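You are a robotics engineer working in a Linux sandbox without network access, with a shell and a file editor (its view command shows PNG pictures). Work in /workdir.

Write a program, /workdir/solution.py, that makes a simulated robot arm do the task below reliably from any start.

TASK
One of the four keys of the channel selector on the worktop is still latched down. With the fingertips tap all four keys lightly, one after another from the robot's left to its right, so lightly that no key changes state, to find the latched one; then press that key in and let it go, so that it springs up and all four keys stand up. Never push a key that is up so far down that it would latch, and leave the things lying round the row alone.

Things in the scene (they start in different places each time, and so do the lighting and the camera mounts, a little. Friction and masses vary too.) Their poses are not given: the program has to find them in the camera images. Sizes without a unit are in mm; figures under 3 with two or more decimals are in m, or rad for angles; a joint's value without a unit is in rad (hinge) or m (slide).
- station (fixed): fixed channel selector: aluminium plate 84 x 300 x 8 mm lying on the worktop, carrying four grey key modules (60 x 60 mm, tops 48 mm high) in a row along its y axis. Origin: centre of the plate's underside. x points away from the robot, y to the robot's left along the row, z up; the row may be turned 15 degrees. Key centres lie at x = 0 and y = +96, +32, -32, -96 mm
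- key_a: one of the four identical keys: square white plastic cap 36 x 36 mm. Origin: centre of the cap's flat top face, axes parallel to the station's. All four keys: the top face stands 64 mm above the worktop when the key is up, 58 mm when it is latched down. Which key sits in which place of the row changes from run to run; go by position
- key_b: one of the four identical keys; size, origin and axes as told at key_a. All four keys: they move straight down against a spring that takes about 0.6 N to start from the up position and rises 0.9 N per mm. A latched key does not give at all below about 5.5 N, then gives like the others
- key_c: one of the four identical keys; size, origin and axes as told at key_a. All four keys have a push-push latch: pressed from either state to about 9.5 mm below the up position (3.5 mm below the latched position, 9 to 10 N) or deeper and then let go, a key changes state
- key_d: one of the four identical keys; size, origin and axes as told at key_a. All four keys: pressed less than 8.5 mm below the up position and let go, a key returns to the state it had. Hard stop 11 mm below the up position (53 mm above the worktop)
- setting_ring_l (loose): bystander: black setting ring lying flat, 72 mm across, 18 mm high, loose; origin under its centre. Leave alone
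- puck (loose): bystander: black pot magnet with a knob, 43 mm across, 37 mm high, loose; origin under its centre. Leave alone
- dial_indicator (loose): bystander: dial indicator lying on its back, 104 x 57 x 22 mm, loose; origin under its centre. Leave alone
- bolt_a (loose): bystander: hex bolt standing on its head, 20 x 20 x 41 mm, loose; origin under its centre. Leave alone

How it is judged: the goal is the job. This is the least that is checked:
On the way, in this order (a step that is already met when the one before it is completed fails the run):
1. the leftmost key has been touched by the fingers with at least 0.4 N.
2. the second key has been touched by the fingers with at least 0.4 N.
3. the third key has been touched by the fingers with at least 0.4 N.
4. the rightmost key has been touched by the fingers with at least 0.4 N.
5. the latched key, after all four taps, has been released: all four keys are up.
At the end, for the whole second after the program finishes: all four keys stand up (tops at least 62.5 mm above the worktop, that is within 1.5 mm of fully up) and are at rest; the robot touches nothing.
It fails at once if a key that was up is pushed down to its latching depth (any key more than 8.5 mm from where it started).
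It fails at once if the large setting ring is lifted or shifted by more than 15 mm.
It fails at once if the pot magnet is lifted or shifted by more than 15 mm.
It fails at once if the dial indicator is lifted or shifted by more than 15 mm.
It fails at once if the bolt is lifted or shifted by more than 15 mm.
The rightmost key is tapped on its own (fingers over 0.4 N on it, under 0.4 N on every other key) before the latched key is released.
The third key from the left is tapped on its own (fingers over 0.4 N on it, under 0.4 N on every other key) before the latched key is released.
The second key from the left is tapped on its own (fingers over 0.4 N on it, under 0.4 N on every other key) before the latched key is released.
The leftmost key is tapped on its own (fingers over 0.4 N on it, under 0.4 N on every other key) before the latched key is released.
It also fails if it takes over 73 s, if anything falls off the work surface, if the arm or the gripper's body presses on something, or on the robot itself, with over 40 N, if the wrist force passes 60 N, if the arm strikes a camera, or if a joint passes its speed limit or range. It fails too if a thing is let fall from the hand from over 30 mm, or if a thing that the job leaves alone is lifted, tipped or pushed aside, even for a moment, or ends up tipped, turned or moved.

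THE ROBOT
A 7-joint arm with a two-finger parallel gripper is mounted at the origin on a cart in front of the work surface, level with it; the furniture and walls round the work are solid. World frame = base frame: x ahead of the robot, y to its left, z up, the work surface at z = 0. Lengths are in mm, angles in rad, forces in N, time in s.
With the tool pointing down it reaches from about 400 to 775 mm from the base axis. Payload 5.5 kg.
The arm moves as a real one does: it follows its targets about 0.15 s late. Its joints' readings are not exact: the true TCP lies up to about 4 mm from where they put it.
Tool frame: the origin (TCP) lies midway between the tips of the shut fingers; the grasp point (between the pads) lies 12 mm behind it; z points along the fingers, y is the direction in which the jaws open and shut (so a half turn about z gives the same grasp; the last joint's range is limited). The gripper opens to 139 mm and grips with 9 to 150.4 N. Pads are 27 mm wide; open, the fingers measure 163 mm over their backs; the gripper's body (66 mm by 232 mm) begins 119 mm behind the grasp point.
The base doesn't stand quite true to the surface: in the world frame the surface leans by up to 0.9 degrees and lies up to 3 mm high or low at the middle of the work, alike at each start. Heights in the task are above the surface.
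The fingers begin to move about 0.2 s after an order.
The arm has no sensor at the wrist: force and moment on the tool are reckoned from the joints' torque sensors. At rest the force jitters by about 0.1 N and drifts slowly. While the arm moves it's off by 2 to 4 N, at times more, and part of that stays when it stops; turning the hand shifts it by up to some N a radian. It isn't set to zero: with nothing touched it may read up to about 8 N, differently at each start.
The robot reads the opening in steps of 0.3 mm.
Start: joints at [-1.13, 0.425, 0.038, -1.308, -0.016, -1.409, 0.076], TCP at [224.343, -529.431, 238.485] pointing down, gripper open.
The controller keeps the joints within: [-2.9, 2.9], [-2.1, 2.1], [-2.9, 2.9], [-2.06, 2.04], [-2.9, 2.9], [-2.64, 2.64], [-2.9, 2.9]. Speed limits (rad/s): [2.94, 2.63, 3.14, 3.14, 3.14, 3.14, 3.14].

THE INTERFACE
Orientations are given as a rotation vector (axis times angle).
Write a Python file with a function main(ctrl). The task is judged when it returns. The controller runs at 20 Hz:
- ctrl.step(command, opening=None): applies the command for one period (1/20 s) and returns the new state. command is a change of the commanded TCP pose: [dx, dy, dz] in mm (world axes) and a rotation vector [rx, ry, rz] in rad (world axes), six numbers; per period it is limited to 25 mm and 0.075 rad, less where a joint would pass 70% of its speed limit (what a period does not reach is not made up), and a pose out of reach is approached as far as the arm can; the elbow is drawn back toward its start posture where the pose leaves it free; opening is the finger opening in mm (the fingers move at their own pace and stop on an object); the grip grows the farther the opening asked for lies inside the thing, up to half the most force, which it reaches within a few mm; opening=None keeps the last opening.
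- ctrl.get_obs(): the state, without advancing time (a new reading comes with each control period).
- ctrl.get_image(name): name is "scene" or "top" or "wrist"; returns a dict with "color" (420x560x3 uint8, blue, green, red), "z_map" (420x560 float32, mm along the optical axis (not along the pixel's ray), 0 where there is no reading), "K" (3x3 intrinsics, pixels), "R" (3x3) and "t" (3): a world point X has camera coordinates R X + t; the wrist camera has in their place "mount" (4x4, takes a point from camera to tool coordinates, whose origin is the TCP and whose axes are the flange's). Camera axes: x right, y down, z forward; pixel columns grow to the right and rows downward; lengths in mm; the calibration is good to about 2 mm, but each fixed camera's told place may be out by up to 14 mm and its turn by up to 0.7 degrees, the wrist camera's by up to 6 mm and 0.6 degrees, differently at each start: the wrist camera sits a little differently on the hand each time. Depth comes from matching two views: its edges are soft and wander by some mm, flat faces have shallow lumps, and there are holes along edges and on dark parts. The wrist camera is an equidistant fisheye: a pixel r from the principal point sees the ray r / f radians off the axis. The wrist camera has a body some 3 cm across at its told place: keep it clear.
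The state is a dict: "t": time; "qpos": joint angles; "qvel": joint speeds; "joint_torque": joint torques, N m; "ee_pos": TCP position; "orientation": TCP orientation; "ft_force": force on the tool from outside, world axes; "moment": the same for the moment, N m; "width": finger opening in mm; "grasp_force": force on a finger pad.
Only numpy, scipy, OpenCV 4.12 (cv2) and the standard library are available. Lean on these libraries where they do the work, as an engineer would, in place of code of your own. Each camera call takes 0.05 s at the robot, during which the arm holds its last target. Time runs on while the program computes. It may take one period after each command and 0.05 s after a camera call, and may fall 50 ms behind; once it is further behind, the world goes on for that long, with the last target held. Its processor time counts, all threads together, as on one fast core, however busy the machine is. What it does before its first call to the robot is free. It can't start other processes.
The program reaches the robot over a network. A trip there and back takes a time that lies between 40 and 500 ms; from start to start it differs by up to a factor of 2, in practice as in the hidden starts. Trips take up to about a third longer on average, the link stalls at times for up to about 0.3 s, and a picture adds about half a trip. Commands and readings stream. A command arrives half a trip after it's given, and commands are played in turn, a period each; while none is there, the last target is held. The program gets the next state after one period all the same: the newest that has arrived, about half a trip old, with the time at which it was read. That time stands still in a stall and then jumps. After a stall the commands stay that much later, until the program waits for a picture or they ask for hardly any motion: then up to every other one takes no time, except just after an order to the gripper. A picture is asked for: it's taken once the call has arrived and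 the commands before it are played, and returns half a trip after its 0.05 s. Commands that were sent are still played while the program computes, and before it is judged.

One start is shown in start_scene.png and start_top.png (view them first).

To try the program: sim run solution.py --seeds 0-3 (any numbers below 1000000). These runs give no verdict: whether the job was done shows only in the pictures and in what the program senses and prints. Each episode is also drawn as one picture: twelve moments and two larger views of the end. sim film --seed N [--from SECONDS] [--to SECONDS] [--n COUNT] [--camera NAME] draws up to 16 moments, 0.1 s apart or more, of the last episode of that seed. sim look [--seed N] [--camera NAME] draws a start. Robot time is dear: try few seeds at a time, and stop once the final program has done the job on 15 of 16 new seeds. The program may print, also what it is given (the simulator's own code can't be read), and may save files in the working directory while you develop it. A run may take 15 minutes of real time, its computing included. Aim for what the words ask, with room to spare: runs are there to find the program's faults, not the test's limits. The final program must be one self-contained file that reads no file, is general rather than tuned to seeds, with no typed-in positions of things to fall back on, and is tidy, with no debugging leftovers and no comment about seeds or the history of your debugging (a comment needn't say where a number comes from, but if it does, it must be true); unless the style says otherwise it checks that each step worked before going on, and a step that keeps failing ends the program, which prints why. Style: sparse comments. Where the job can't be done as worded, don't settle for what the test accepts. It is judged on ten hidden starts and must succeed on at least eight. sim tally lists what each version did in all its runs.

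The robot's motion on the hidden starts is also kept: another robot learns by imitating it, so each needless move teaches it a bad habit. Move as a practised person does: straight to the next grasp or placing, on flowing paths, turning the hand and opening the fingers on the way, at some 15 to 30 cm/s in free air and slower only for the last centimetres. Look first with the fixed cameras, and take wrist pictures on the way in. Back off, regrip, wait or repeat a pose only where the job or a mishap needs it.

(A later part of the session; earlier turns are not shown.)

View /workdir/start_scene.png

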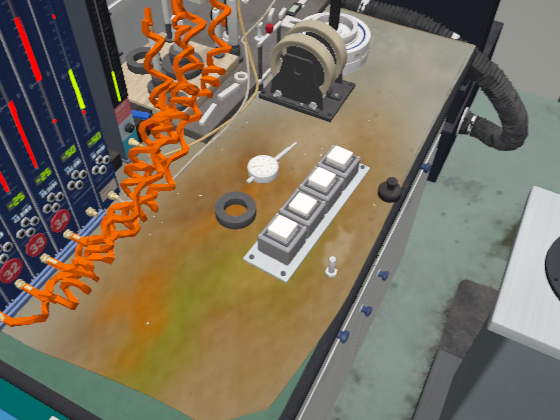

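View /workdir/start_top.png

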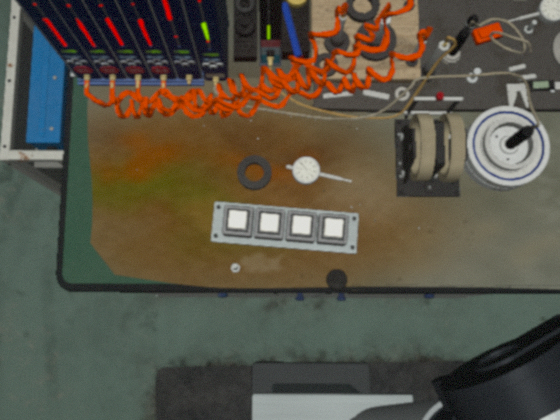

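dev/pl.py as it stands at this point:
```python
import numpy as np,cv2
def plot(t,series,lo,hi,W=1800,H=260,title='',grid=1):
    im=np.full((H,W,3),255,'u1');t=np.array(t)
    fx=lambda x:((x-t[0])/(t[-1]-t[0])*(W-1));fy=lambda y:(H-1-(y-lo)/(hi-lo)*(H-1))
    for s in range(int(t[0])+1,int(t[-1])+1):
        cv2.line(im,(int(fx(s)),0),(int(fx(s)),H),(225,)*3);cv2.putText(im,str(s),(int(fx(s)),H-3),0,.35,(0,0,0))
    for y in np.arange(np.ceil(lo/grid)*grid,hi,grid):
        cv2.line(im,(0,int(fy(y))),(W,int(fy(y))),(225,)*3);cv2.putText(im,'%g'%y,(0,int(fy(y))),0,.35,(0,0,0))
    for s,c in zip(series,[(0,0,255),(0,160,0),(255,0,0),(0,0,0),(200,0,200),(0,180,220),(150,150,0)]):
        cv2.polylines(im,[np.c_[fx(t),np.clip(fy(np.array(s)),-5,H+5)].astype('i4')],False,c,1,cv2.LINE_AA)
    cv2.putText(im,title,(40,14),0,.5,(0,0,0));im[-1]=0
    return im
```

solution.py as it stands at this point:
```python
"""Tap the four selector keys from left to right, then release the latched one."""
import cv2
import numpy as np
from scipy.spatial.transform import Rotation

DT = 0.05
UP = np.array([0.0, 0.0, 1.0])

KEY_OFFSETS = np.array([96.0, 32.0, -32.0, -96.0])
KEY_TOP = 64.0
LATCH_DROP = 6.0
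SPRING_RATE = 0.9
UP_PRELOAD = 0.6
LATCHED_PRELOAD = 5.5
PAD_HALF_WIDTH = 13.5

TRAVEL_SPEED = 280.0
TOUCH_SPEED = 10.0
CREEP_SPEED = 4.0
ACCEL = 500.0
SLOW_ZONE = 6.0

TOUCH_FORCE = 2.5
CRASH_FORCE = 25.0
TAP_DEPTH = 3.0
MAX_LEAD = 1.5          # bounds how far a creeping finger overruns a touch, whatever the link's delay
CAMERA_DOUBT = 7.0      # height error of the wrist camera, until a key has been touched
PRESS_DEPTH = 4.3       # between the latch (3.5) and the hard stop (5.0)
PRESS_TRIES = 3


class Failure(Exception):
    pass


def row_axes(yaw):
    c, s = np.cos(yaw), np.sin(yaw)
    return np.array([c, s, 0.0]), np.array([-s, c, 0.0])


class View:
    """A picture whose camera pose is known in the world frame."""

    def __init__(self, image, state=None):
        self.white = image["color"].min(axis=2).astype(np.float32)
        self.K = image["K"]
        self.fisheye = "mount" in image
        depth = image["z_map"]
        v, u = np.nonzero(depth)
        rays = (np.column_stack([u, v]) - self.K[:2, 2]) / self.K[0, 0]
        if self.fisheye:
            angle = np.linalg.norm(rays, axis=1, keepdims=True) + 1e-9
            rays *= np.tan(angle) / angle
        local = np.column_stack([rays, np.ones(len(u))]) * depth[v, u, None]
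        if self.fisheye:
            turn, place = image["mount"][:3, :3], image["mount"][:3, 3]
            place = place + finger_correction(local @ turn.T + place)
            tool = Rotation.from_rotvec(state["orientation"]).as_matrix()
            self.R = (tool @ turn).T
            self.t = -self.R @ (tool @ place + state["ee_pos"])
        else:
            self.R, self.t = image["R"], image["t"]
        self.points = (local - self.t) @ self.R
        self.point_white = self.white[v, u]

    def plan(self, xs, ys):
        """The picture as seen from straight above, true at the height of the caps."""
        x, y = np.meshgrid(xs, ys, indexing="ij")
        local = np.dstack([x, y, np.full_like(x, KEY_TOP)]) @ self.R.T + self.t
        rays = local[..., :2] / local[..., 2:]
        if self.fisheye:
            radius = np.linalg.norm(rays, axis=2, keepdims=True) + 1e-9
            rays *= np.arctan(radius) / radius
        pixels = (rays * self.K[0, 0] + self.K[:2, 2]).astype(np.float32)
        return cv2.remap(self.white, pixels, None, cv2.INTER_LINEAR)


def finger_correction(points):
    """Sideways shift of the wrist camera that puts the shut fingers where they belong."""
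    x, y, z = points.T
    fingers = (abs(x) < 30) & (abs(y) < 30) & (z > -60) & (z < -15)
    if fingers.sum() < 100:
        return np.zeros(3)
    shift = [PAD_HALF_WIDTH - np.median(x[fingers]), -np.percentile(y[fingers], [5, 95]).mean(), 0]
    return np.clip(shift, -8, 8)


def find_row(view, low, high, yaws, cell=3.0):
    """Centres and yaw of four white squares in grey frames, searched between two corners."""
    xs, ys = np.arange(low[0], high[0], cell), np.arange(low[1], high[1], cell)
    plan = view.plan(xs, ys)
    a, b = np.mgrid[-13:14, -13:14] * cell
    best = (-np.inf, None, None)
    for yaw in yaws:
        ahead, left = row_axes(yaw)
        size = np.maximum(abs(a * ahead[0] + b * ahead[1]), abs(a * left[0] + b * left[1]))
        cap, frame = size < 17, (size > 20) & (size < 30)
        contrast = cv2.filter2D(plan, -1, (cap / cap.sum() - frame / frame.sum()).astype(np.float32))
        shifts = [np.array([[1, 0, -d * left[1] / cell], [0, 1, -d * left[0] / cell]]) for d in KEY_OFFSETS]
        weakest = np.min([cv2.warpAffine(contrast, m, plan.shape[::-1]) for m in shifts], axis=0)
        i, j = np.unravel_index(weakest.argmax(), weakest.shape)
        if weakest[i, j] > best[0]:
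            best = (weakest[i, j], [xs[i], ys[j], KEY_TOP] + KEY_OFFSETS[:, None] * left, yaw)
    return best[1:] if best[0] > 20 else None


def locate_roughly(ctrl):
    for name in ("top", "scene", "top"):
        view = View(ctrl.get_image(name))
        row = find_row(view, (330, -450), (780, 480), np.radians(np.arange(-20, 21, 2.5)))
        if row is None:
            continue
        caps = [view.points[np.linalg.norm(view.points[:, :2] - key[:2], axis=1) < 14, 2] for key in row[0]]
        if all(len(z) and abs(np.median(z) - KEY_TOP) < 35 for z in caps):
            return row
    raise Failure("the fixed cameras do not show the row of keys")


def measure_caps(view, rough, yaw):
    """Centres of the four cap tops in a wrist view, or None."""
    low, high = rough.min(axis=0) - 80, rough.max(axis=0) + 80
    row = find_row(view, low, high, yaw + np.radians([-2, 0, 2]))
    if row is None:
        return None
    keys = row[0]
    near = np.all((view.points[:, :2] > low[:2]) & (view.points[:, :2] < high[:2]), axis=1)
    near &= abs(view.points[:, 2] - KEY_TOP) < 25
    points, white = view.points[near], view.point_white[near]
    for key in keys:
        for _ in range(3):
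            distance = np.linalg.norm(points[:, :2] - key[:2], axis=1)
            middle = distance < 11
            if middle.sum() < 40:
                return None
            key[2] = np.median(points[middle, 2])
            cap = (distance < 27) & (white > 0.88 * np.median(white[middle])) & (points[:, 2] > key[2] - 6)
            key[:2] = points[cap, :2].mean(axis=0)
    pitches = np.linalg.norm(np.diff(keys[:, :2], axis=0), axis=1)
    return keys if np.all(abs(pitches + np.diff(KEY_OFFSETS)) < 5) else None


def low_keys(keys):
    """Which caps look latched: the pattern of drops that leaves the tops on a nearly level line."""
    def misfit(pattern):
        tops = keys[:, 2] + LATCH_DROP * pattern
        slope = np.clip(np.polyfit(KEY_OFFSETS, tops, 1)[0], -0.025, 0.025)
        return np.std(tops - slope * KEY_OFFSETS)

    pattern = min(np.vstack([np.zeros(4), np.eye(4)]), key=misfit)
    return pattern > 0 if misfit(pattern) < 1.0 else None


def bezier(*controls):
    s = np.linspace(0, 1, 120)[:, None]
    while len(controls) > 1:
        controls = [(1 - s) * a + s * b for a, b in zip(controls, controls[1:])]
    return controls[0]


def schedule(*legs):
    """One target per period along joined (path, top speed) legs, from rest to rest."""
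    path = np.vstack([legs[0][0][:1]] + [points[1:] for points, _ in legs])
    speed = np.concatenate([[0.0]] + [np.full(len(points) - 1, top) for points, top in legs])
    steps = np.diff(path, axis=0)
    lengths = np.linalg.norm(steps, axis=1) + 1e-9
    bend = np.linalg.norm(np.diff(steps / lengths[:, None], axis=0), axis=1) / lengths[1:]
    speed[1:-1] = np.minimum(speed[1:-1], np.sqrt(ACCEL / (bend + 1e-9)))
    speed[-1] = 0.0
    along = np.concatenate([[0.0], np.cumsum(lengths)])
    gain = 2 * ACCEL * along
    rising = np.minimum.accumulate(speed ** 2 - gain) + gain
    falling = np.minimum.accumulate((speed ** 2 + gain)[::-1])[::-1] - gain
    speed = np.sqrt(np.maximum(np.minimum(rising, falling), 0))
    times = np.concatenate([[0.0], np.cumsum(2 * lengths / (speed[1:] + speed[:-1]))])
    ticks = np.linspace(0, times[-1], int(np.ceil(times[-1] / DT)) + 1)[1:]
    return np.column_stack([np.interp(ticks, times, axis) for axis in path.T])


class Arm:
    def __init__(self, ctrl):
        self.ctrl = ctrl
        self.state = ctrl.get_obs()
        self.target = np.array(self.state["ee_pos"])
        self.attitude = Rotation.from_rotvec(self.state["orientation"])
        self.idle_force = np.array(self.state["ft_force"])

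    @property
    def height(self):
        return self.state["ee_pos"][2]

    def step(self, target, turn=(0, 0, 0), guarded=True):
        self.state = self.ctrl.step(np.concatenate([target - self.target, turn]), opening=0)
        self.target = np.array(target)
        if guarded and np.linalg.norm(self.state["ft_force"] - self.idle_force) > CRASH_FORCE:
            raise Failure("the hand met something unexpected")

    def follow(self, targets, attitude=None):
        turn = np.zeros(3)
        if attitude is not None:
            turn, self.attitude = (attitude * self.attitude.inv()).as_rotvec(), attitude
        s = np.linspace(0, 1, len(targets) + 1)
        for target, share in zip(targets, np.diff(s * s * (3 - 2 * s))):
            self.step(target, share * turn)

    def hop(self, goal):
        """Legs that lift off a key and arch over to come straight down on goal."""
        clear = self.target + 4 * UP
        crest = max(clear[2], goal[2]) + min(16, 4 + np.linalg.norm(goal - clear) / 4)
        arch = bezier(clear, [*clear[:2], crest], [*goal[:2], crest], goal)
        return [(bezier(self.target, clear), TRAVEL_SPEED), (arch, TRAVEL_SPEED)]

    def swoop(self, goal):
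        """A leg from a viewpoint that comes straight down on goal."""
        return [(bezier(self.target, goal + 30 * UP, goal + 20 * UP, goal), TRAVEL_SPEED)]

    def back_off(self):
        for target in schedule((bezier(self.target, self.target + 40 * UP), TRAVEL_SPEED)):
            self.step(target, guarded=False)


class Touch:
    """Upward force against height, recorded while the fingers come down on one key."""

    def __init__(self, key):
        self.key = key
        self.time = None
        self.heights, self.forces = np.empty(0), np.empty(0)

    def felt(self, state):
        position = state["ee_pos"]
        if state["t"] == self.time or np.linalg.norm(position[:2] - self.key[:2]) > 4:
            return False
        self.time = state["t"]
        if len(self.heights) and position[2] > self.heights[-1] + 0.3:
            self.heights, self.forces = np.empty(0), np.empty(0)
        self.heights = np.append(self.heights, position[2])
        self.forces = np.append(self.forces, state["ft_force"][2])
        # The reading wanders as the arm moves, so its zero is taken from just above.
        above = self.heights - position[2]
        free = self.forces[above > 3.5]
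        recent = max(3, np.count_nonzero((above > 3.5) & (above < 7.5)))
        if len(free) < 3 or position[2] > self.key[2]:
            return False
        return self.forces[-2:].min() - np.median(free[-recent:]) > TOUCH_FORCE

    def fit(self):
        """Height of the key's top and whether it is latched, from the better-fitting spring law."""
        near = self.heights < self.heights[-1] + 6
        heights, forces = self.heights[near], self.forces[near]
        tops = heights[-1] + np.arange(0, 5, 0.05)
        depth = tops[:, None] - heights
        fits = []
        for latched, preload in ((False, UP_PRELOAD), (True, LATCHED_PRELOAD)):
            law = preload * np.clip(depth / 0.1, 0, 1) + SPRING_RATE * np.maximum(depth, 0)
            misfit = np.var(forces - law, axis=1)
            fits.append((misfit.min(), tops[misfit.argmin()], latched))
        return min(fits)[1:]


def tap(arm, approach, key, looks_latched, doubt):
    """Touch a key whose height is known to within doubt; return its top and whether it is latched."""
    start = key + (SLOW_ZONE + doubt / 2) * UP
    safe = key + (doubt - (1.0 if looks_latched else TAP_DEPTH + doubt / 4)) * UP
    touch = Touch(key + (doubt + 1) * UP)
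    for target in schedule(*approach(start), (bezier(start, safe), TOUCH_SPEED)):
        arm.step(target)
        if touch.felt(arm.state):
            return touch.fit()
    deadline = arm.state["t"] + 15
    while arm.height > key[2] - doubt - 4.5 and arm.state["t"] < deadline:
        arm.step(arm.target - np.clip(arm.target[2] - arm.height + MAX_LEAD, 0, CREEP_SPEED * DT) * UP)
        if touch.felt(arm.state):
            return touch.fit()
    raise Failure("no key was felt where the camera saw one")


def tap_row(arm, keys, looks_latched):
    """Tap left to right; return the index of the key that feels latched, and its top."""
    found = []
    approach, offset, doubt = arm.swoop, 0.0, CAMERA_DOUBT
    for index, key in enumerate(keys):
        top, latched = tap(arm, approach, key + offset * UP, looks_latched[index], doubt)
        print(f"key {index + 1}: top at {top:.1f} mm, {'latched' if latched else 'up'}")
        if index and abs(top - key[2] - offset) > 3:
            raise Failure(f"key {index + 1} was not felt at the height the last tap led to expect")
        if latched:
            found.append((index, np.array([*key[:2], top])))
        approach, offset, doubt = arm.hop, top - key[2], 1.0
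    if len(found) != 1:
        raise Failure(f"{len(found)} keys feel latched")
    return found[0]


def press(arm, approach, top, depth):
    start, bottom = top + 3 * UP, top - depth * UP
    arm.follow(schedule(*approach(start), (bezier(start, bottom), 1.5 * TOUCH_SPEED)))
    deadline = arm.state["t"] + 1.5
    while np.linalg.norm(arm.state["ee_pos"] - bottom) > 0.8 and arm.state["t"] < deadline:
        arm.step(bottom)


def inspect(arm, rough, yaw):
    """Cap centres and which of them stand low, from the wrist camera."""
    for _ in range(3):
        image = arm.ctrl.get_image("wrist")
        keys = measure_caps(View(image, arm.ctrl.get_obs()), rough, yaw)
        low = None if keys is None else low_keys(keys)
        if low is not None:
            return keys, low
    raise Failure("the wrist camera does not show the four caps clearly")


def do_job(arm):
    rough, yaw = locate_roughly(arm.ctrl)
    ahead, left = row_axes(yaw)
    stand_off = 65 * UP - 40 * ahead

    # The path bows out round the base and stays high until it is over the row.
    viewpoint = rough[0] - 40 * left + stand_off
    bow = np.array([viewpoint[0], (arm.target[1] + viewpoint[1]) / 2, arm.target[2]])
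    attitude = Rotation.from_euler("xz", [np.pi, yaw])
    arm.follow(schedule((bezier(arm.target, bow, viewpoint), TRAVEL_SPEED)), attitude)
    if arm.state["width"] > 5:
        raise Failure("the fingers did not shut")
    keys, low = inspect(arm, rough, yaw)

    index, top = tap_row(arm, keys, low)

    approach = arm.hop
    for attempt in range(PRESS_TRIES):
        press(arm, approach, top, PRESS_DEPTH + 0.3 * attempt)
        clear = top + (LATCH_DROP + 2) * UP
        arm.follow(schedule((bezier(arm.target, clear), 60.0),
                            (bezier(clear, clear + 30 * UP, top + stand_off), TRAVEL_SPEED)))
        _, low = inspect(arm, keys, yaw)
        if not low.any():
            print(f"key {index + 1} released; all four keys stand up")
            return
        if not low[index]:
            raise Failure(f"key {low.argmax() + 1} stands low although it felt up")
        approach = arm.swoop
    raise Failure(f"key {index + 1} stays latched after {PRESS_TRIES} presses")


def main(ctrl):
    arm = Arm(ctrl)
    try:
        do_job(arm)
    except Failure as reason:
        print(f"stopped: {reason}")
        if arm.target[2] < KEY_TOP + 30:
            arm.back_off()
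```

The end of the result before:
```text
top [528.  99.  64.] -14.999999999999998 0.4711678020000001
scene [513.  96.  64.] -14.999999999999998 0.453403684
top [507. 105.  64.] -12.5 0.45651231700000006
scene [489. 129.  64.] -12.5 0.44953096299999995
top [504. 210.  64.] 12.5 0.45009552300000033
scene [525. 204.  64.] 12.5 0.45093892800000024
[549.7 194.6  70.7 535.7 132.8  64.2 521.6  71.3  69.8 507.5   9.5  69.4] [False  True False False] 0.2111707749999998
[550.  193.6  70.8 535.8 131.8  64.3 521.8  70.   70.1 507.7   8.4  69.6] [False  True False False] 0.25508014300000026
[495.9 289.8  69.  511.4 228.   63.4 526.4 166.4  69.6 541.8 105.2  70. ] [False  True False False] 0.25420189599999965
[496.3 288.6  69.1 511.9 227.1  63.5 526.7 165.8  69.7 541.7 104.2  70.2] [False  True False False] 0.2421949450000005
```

```bash
cd /workdir; cat > dev/p3.py <<'E'
import pickle,glob,sys;from pl import *
out=[]
for f in sys.argv[1:]:
    log,ims=pickle.load(open(f,'rb'))
    t=[o['t'] for p,o in log];F=np.array([o['ft_force'] for p,o in log]);P=np.array([o['ee_pos'] for p,o in log]);C=np.array([p for p,o in log])
    out+=[plot(t,[C[:,2],P[:,2]],50,95,H=200,title=f,grid=5),plot(t,[(F-F[0])[:,2]],-4,14,H=240,title='F',grid=2)]
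cv2.imwrite('dev/v.png',np.vstack(out))
E
cat solution.py dev/tail.py > dev/logged.py; sim run dev/logged.py --seeds 2-4; python3 dev/p3.py dev/r_*.pkl
```

View /workdir/dev/v.png

```text
seed 2: ran (19.33 s, 0.08 s of it while the program computed)
  peaks (forces smoothed over 0.04 s; joint_speed as a share of its limit): {'wrist_N': 9.71, 'joint_speed': 0.17}
  printed:
    seen [[521.4, 201.5, 63.6], [509.3, 139.1, 64.0], [497.2, 76.9, 64.6], [485.2, 14.1, 58.9]] [False False False  True]
    key 1: top at 68.6 mm, up
    key 2: top at 68.0 mm, up
    key 3: top at 67.9 mm, up
    key 4: top at 61.8 mm, latched
    seen [[513.9, 196.2, 66.4], [501.4, 133.6, 67.0], [488.9, 71.3, 67.7], [476.6, 8.7, 68.2]] [False False False False]
    key 4 released; all four keys stand up
    /workdir/dev/r_215151355.pkl
seed 3: ran (19.37 s, 0.28 s of it while the program computed)
  peaks (forces smoothed over 0.04 s; joint_speed as a share of its limit): {'wrist_N': 9.61, 'joint_speed': 0.18}
  printed:
    seen [[484.6, 194.9, 68.8], [488.4, 131.5, 68.9], [492.1, 68.3, 69.1], [496.3, 4.9, 63.2]] [False False False  True]
    key 1: top at 68.7 mm, up
    key 2: top at 67.9 mm, up
    key 3: top at 67.5 mm, up
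    key 4: top at 62.0 mm, latched
    seen [[477.3, 187.5, 72.5], [480.8, 124.3, 72.7], [484.3, 61.2, 72.8], [488.0, -2.0, 73.1]] [False False False False]
    key 4 released; all four keys stand up
    /workdir/dev/r_215151235.pkl
seed 4: ran (18.37 s, 0.27 s of it while the program computed)
  peaks (forces smoothed over 0.04 s; joint_speed as a share of its limit): {'wrist_N': 9.53, 'joint_speed': 0.16}
  printed:
    seen [[569.7, 232.3, 62.0], [557.8, 170.2, 62.1], [545.8, 108.0, 56.0], [533.9, 46.1, 62.1]] [False False  True False]
    key 1: top at 68.0 mm, up
    key 2: top at 68.2 mm, up
    key 3: top at 62.2 mm, latched
    key 4: top at 68.8 mm, up
    seen [[562.3, 226.8, 65.8], [550.3, 164.3, 65.9], [538.4, 102.4, 65.9], [526.4, 40.4, 66.2]] [False False False False]
    key 3 released; all four keys stand up
    /workdir/dev/r_215150451.pkl
seed 2 drawn, picture: /workdir/pics/film_8_2.png
seed 3 drawn, picture: /workdir/pics/film_8_3.png
seed 4 drawn, picture: /workdir/pics/film_8_4.png
3 run
```

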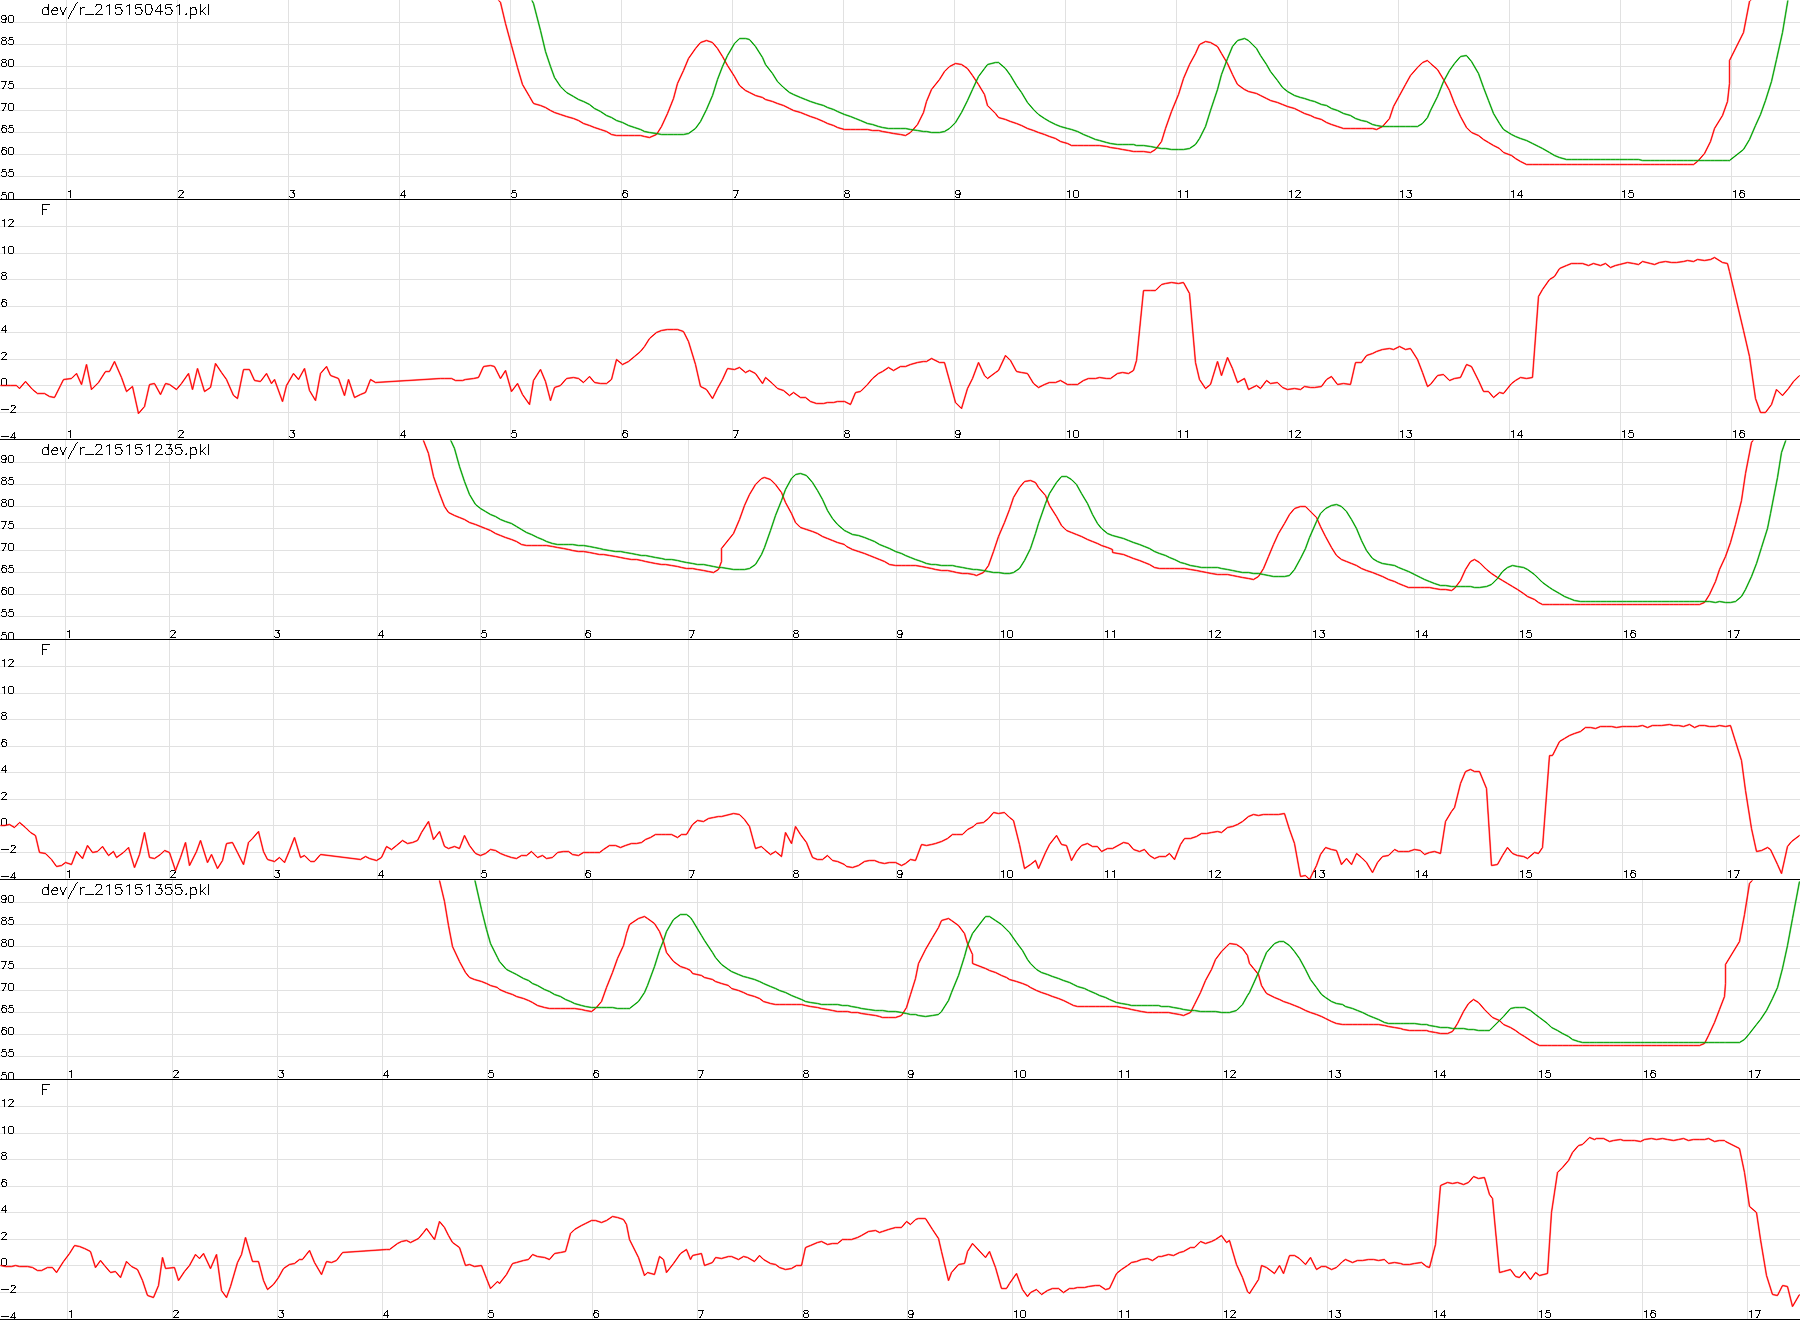

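```bash
cd /workdir; cat > dev/p4.py <<'E'
import pickle,glob,sys,numpy as np
np.set_printoptions(precision=2,suppress=True,linewidth=160)
log,ims=pickle.load(open('dev/r_215150451.pkl','rb'))
for p,o in log:
    if 10<o['t']<11.3 or 14<o['t']<14.9:print('%.2f'%o['t'],p,o['ee_pos'],o['ft_force'])
for n,im,o in ims:print(n,o['t'],o['ee_pos'],o['qvel'])
E
python3 dev/p4.py; sim film --seed 4 --from 2 --to 17 --camera wrist
```

```text
10.02 [545.83 108.05  62.6 ] [545.96 107.81  66.  ] [ 0.79 -2.11 -0.59]
10.06 [545.83 108.05  62.21] [545.96 107.84  65.64] [ 0.68 -1.77 -0.56]
10.11 [545.83 108.05  62.21] [545.95 107.85  65.16] [ 0.78 -1.95 -0.6 ]
10.16 [545.83 108.05  62.21] [545.93 107.85  64.66] [ 0.37 -1.94 -0.27]
10.21 [545.83 108.05  62.21] [545.92 107.82  64.13] [ 0.6  -1.56 -0.1 ]
10.27 [545.83 108.05  62.21] [545.88 107.78  63.52] [ 0.1  -1.75 -0.14]
10.31 [545.83 108.05  62.02] [545.86 107.77  63.12] [ 0.15 -1.84 -0.04]
10.37 [545.83 108.05  61.82] [545.8  107.74  62.69] [-0.1  -1.86 -0.08]
10.41 [545.83 108.05  61.62] [545.76 107.72  62.52] [-0.4  -2.04 -0.14]
10.47 [545.83 108.05  61.42] [545.69 107.67  62.38] [-0.37 -1.98  0.28]
10.52 [545.83 108.05  61.22] [545.65 107.64  62.36] [-0.48 -1.88  0.33]
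10.57 [545.83 108.05  61.02] [545.64 107.63  62.31] [-0.27 -1.78  0.26]
10.61 [545.83 108.05  60.82] [545.64 107.63  62.24] [-0.39 -1.68  0.5 ]
10.64 [545.83 108.05  60.74] [545.64 107.63  62.16] [-0.51 -1.81  1.26]
10.70 [545.83 108.05  60.66] [545.65 107.62  62.03] [-1.04 -1.2   6.51]
10.77 [545.83 108.05  60.53] [545.64 107.62  61.84] [-1.58 -1.36  6.48]
10.81 [545.83 108.05  61.14] [545.65 107.62  61.71] [-1.64 -1.52  6.53]
10.87 [545.83 108.05  62.94] [545.64 107.6   61.51] [-1.84 -1.23  6.98]
10.90 [545.82 107.98  65.96] [545.64 107.62  61.39] [-1.79 -0.99  7.01]
10.96 [545.65 107.09  69.88] [545.65 107.62  61.22] [-1.43 -0.9   7.09]
11.02 [545.25 105.04  73.65] [545.64 107.62  61.08] [-0.7  -0.8   7.08]
11.07 [544.61 101.69  77.15] [545.67 107.62  61.12] [-2.2  -1.26  7.13]
11.12 [543.67  96.84  80.31] [545.64 107.62  61.34] [-1.57 -0.89  6.29]
11.17 [542.44  90.43  82.94] [545.62 107.6   62.24] [ 0.79 -0.12  1.11]
11.21 [540.92  82.53  84.83] [545.09 107.4   63.66] [-0.6  -1.12 -0.21]
11.26 [539.21  73.67  85.71] [544.33 106.93  66.38] [-1.51  0.22 -0.84]
14.02 [545.83 108.05  59.87] [545.61 107.72  64.49] [ 0.8  -0.66 -0.51]
14.06 [545.83 108.05  59.14] [545.82 107.77  64.07] [ 0.34 -0.96 -0.25]
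14.10 [545.83 108.05  58.4 ] [546.04 107.79  63.73] [ 0.52 -1.11 -0.04]
14.15 [545.83 108.05  57.89] [546.24 107.83  63.28] [ 0.54 -0.95 -0.09]
14.21 [545.83 108.05  57.89] [546.39 107.63  62.6 ] [ 0.69 -0.57 -0.04]
14.26 [545.83 108.05  57.89] [546.44 107.44  61.92] [-0.58  2.24  6.1 ]
14.30 [545.83 108.05  57.89] [546.43 107.46  61.31] [-1.15  0.98  6.56]
14.36 [545.83 108.05  57.89] [546.44 107.47  60.45] [-1.16  1.18  7.33]
14.41 [545.83 108.05  57.89] [546.45 107.47  59.78] [-0.93  1.45  7.6 ]
14.45 [545.83 108.05  57.89] [546.46 107.45  59.36] [-0.74  1.27  8.17]
14.52 [545.83 108.05  57.89] [546.45 107.45  58.97] [-0.87  1.59  8.43]
14.56 [545.83 108.05  57.89] [546.47 107.47  58.9 ] [-0.84  1.5   8.52]
14.62 [545.83 108.05  57.89] [546.47 107.46  58.87] [-1.02  1.38  8.53]
14.66 [545.83 108.05  57.89] [546.48 107.46  58.88] [-1.    1.4   8.55]
14.71 [545.83 108.05  57.89] [546.47 107.45  58.87] [-0.97  1.44  8.42]
14.76 [545.83 108.05  57.89] [546.46 107.44  58.88] [-0.87  1.33  8.55]
14.82 [545.83 108.05  57.89] [546.46 107.46  58.89] [-0.76  1.41  8.4 ]
14.87 [545.83 108.05  57.89] [546.47 107.45  58.9 ] [-0.7   1.43  8.53]
top 0.1833 [ 224.3  -529.08  238.22] [ 0.  0.  0. -0.  0.  0. -0.]
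wrist 4.25 [507.24 200.2  129.72] [-0.   -0.   -0.    0.01  0.    0.    0.  ]
wrist 16.9083 [508.77 116.83 127.77] [ 0.02 -0.02 -0.01 -0.03  0.   -0.02  0.02]
picture: /workdir/pics/part_0_4.png
```

View /workdir/pics/part_0_4.png

```bash
cd /workdir; python3 - <<'E'
s=open('/workdir/solution.py').read()
def rep(a,b):
    global s
    assert s.count(a)==1,a
    s=s.replace(a,b)
rep('''TOUCH_FORCE = 2.5
CRASH_FORCE = 25.0
TAP_DEPTH = 3.0
''','''SOFT_TOUCH = 2.6
FIRM_TOUCH = 4.0
CRASH_FORCE = 25.0
TAP_DEPTH = 3.6
''')
rep('''PRESS_DEPTH = 4.3       # between the latch (3.5) and the hard stop (5.0)
''','''PRESS_DEPTH = 4.3       # between the latch (3.5) and the hard stop (5.0)
ARM_GIVE = 0.9          # how far the arm stays short of its target while pressing
''')
rep('''    return np.column_stack([np.interp(ticks, times, axis) for axis in path.T])
''','''    return np.column_stack([np.interp(ticks, times, axis) for axis in path.T])


def eased(start, targets):
    """The same move with a soft start and finish, so that the hand arrives steady enough for a picture."""
    padded = np.vstack([[start] * 4, targets, [targets[-1]] * 7])
    return np.lib.stride_tricks.sliding_window_view(padded, 5, axis=0).mean(axis=2)
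''')
a=s.index('    def felt(');b=s.index('    def fit(')
s=s[:a]+'''    def force(self, state):
        """Record a reading and return the force on the key."""
        position = state["ee_pos"]
        if state["t"] == self.time or np.linalg.norm(position[:2] - self.key[:2]) > 4:
            return 0.0
        self.time = state["t"]
        self.heights = np.append(self.heights, position[2])
        self.forces = np.append(self.forces, state["ft_force"][2])
        # The reading wanders as the arm moves, so its zero is taken from just above.
        above = self.heights - position[2]
        free = self.forces[above > 3.5]
        if len(free) < 3:
            return 0.0
        recent = max(3, np.count_nonzero((above > 3.5) & (above < 7.5)))
        return self.forces[-2:].min() - np.median(free[-recent:])

'''+s[b:]
a=s.index('def tap(');b=s.index('def tap_row(')
s=s[:a]+'''def tap(arm, approach, key, looks_latched, doubt):
    """Touch a key whose height is known to within doubt; return its top and whether it is latched."""
    start = key + max(SLOW_ZONE, doubt + 3) * UP
    safe = key + (doubt - (1.3 if looks_latched else 1.0 + TAP_DEPTH)) * UP
    touch = Touch(key)
    for target in schedule(*approach(start), (bezier(start, safe), TOUCH_SPEED)):
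        arm.step(target)
        if touch.force(arm.state) > FIRM_TOUCH and arm.height < key[2] + doubt + 2:
            return touch.fit()
    deadline = arm.state["t"] + 15
    while arm.height > key[2] - doubt - 5 and arm.state["t"] < deadline:
        arm.step(arm.target - np.clip(arm.target[2] - arm.height + MAX_LEAD, 0, CREEP_SPEED * DT) * UP)
        enough = FIRM_TOUCH if looks_latched or arm.height > safe[2] + MAX_LEAD else SOFT_TOUCH
        if touch.force(arm.state) > enough:
            return touch.fit()
    raise Failure("no key was felt where the camera saw one")


'''+s[b:]
rep('''    start, bottom = top + 3 * UP, top - depth * UP
''','''    start, bottom = top + 3 * UP, top - (depth + ARM_GIVE) * UP
''')
rep('''    while np.linalg.norm(arm.state["ee_pos"] - bottom) > 0.8 and arm.state["t"] < deadline:''',
'''    while arm.height > top[2] - depth + 0.5 and arm.state["t"] < deadline:''')
rep('''    arm.follow(schedule((bezier(arm.target, bow, viewpoint), TRAVEL_SPEED)), attitude)''',
'''    arm.follow(eased(arm.target, schedule((bezier(arm.target, bow, viewpoint), TRAVEL_SPEED))), attitude)''')
rep('''        arm.follow(schedule((bezier(arm.target, clear), 60.0),
                            (bezier(clear, clear + 30 * UP, top + stand_off), TRAVEL_SPEED)))
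''','''        away = bezier(clear, clear + 30 * UP, top + stand_off)
        arm.follow(eased(arm.target, schedule((bezier(arm.target, clear), 60.0), (away, TRAVEL_SPEED))))
''')
rep('''        s = np.linspace(0, 1, len(targets) + 1)
''','''        s = np.minimum(np.linspace(0, 1.15, len(targets) + 1), 1)
''')
open('/workdir/solution.py','w').write(s)
E
mkdir -p dev/old; mv dev/r_*.pkl dev/old; cat solution.py dev/tail.py > dev/logged.py; sim run dev/logged.py --seeds 5-8; python3 dev/p3.py dev/r_*.pkl
```

View /workdir/dev/v.png

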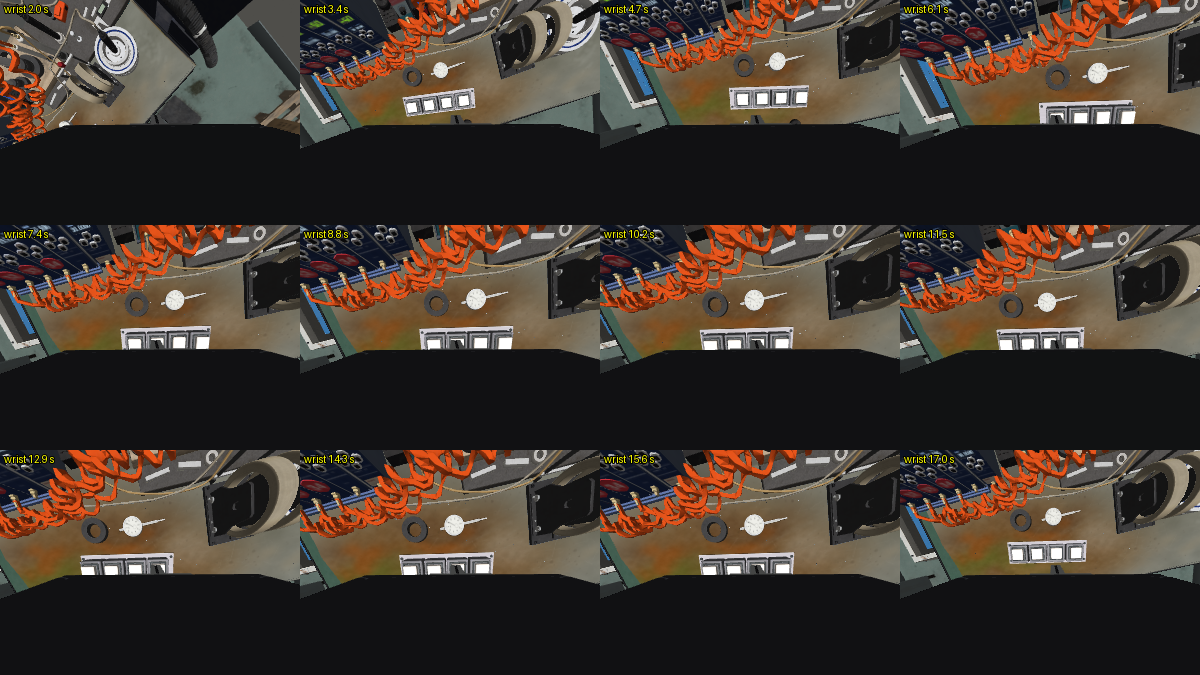

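```text
seed 5: ran (19.57 s, 0.15 s of it while the program computed)
  peaks (forces smoothed over 0.04 s; joint_speed as a share of its limit): {'wrist_N': 9.61, 'joint_speed': 0.16}
  printed:
    seen [[549.8, 270.3, 59.6], [543.4, 207.8, 65.7], [537.5, 144.5, 66.0], [530.9, 81.1, 66.2]] [ True False False False]
    key 1: top at 61.6 mm, latched
    key 2: top at 68.4 mm, up
    key 3: top at 68.0 mm, up
    key 4: top at 69.2 mm, up
    seen [[549.6, 269.8, 65.6], [543.4, 206.7, 65.8], [536.6, 143.4, 66.0], [530.2, 80.6, 66.2]] [False False False False]
    key 1 released; all four keys stand up
    /workdir/dev/r_215226315.pkl
seed 6: ran (22.17 s, 0.24 s of it while the program computed)
  peaks (forces smoothed over 0.04 s; joint_speed as a share of its limit): {'wrist_N': 10.25, 'joint_speed': 0.17}
  printed:
    seen [[526.4, 205.9, 72.1], [523.1, 142.7, 72.2], [520.2, 79.3, 66.2], [517.2, 16.1, 72.2]] [False False  True False]
    key 1: top at 67.5 mm, up
    key 2: top at 67.9 mm, up
    key 3: top at 62.0 mm, latched
    key 4: top at 68.1 mm, up
    seen [[524.0, 204.0, 72.0], [521.4, 140.8, 72.2], [518.3, 77.5, 72.5], [515.1, 13.7, 72.7]] [False False False False]
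    key 3 released; all four keys stand up
    /workdir/dev/r_215226908.pkl
seed 7: ran (21.02 s, 0.09 s of it while the program computed)
  peaks (forces smoothed over 0.04 s; joint_speed as a share of its limit): {'wrist_N': 10.21, 'joint_speed': 0.16}
  printed:
    seen [[538.9, 283.1, 67.5], [531.7, 220.4, 67.9], [523.7, 157.0, 68.1], [516.3, 93.2, 62.3]] [False False False  True]
    key 1: top at 66.7 mm, up
    key 2: top at 67.7 mm, up
    key 3: top at 67.5 mm, up
    key 4: top at 61.9 mm, latched
    seen [[535.9, 280.6, 67.0], [528.1, 217.5, 67.4], [520.7, 154.5, 67.8], [513.2, 91.1, 68.2]] [False False False False]
    key 4 released; all four keys stand up
    /workdir/dev/r_215226695.pkl
seed 8: ran (19.32 s, 0.16 s of it while the program computed)
  peaks (forces smoothed over 0.04 s; joint_speed as a share of its limit): {'wrist_N': 10.28, 'joint_speed': 0.17}
  printed:
    seen [[491.3, 295.1, 68.6], [501.0, 232.4, 69.3], [510.7, 169.6, 70.0], [520.4, 106.9, 64.7]] [False False False  True]
    key 1: top at 68.0 mm, up
    key 2: top at 67.4 mm, up
    key 3: top at 67.6 mm, up
    key 4: top at 61.9 mm, latched
    seen [[490.3, 291.7, 67.3], [499.9, 229.3, 68.2], [509.7, 166.3, 69.0], [519.6, 103.8, 69.9]] [False False False False]
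    key 4 released; all four keys stand up
    /workdir/dev/r_215227268.pkl
seed 5 drawn, picture: /workdir/pics/film_12_5.png
seed 6 drawn, picture: /workdir/pics/film_12_6.png
seed 7 drawn, picture: /workdir/pics/film_12_7.png
seed 8 drawn, picture: /workdir/pics/film_12_8.png
4 run
```

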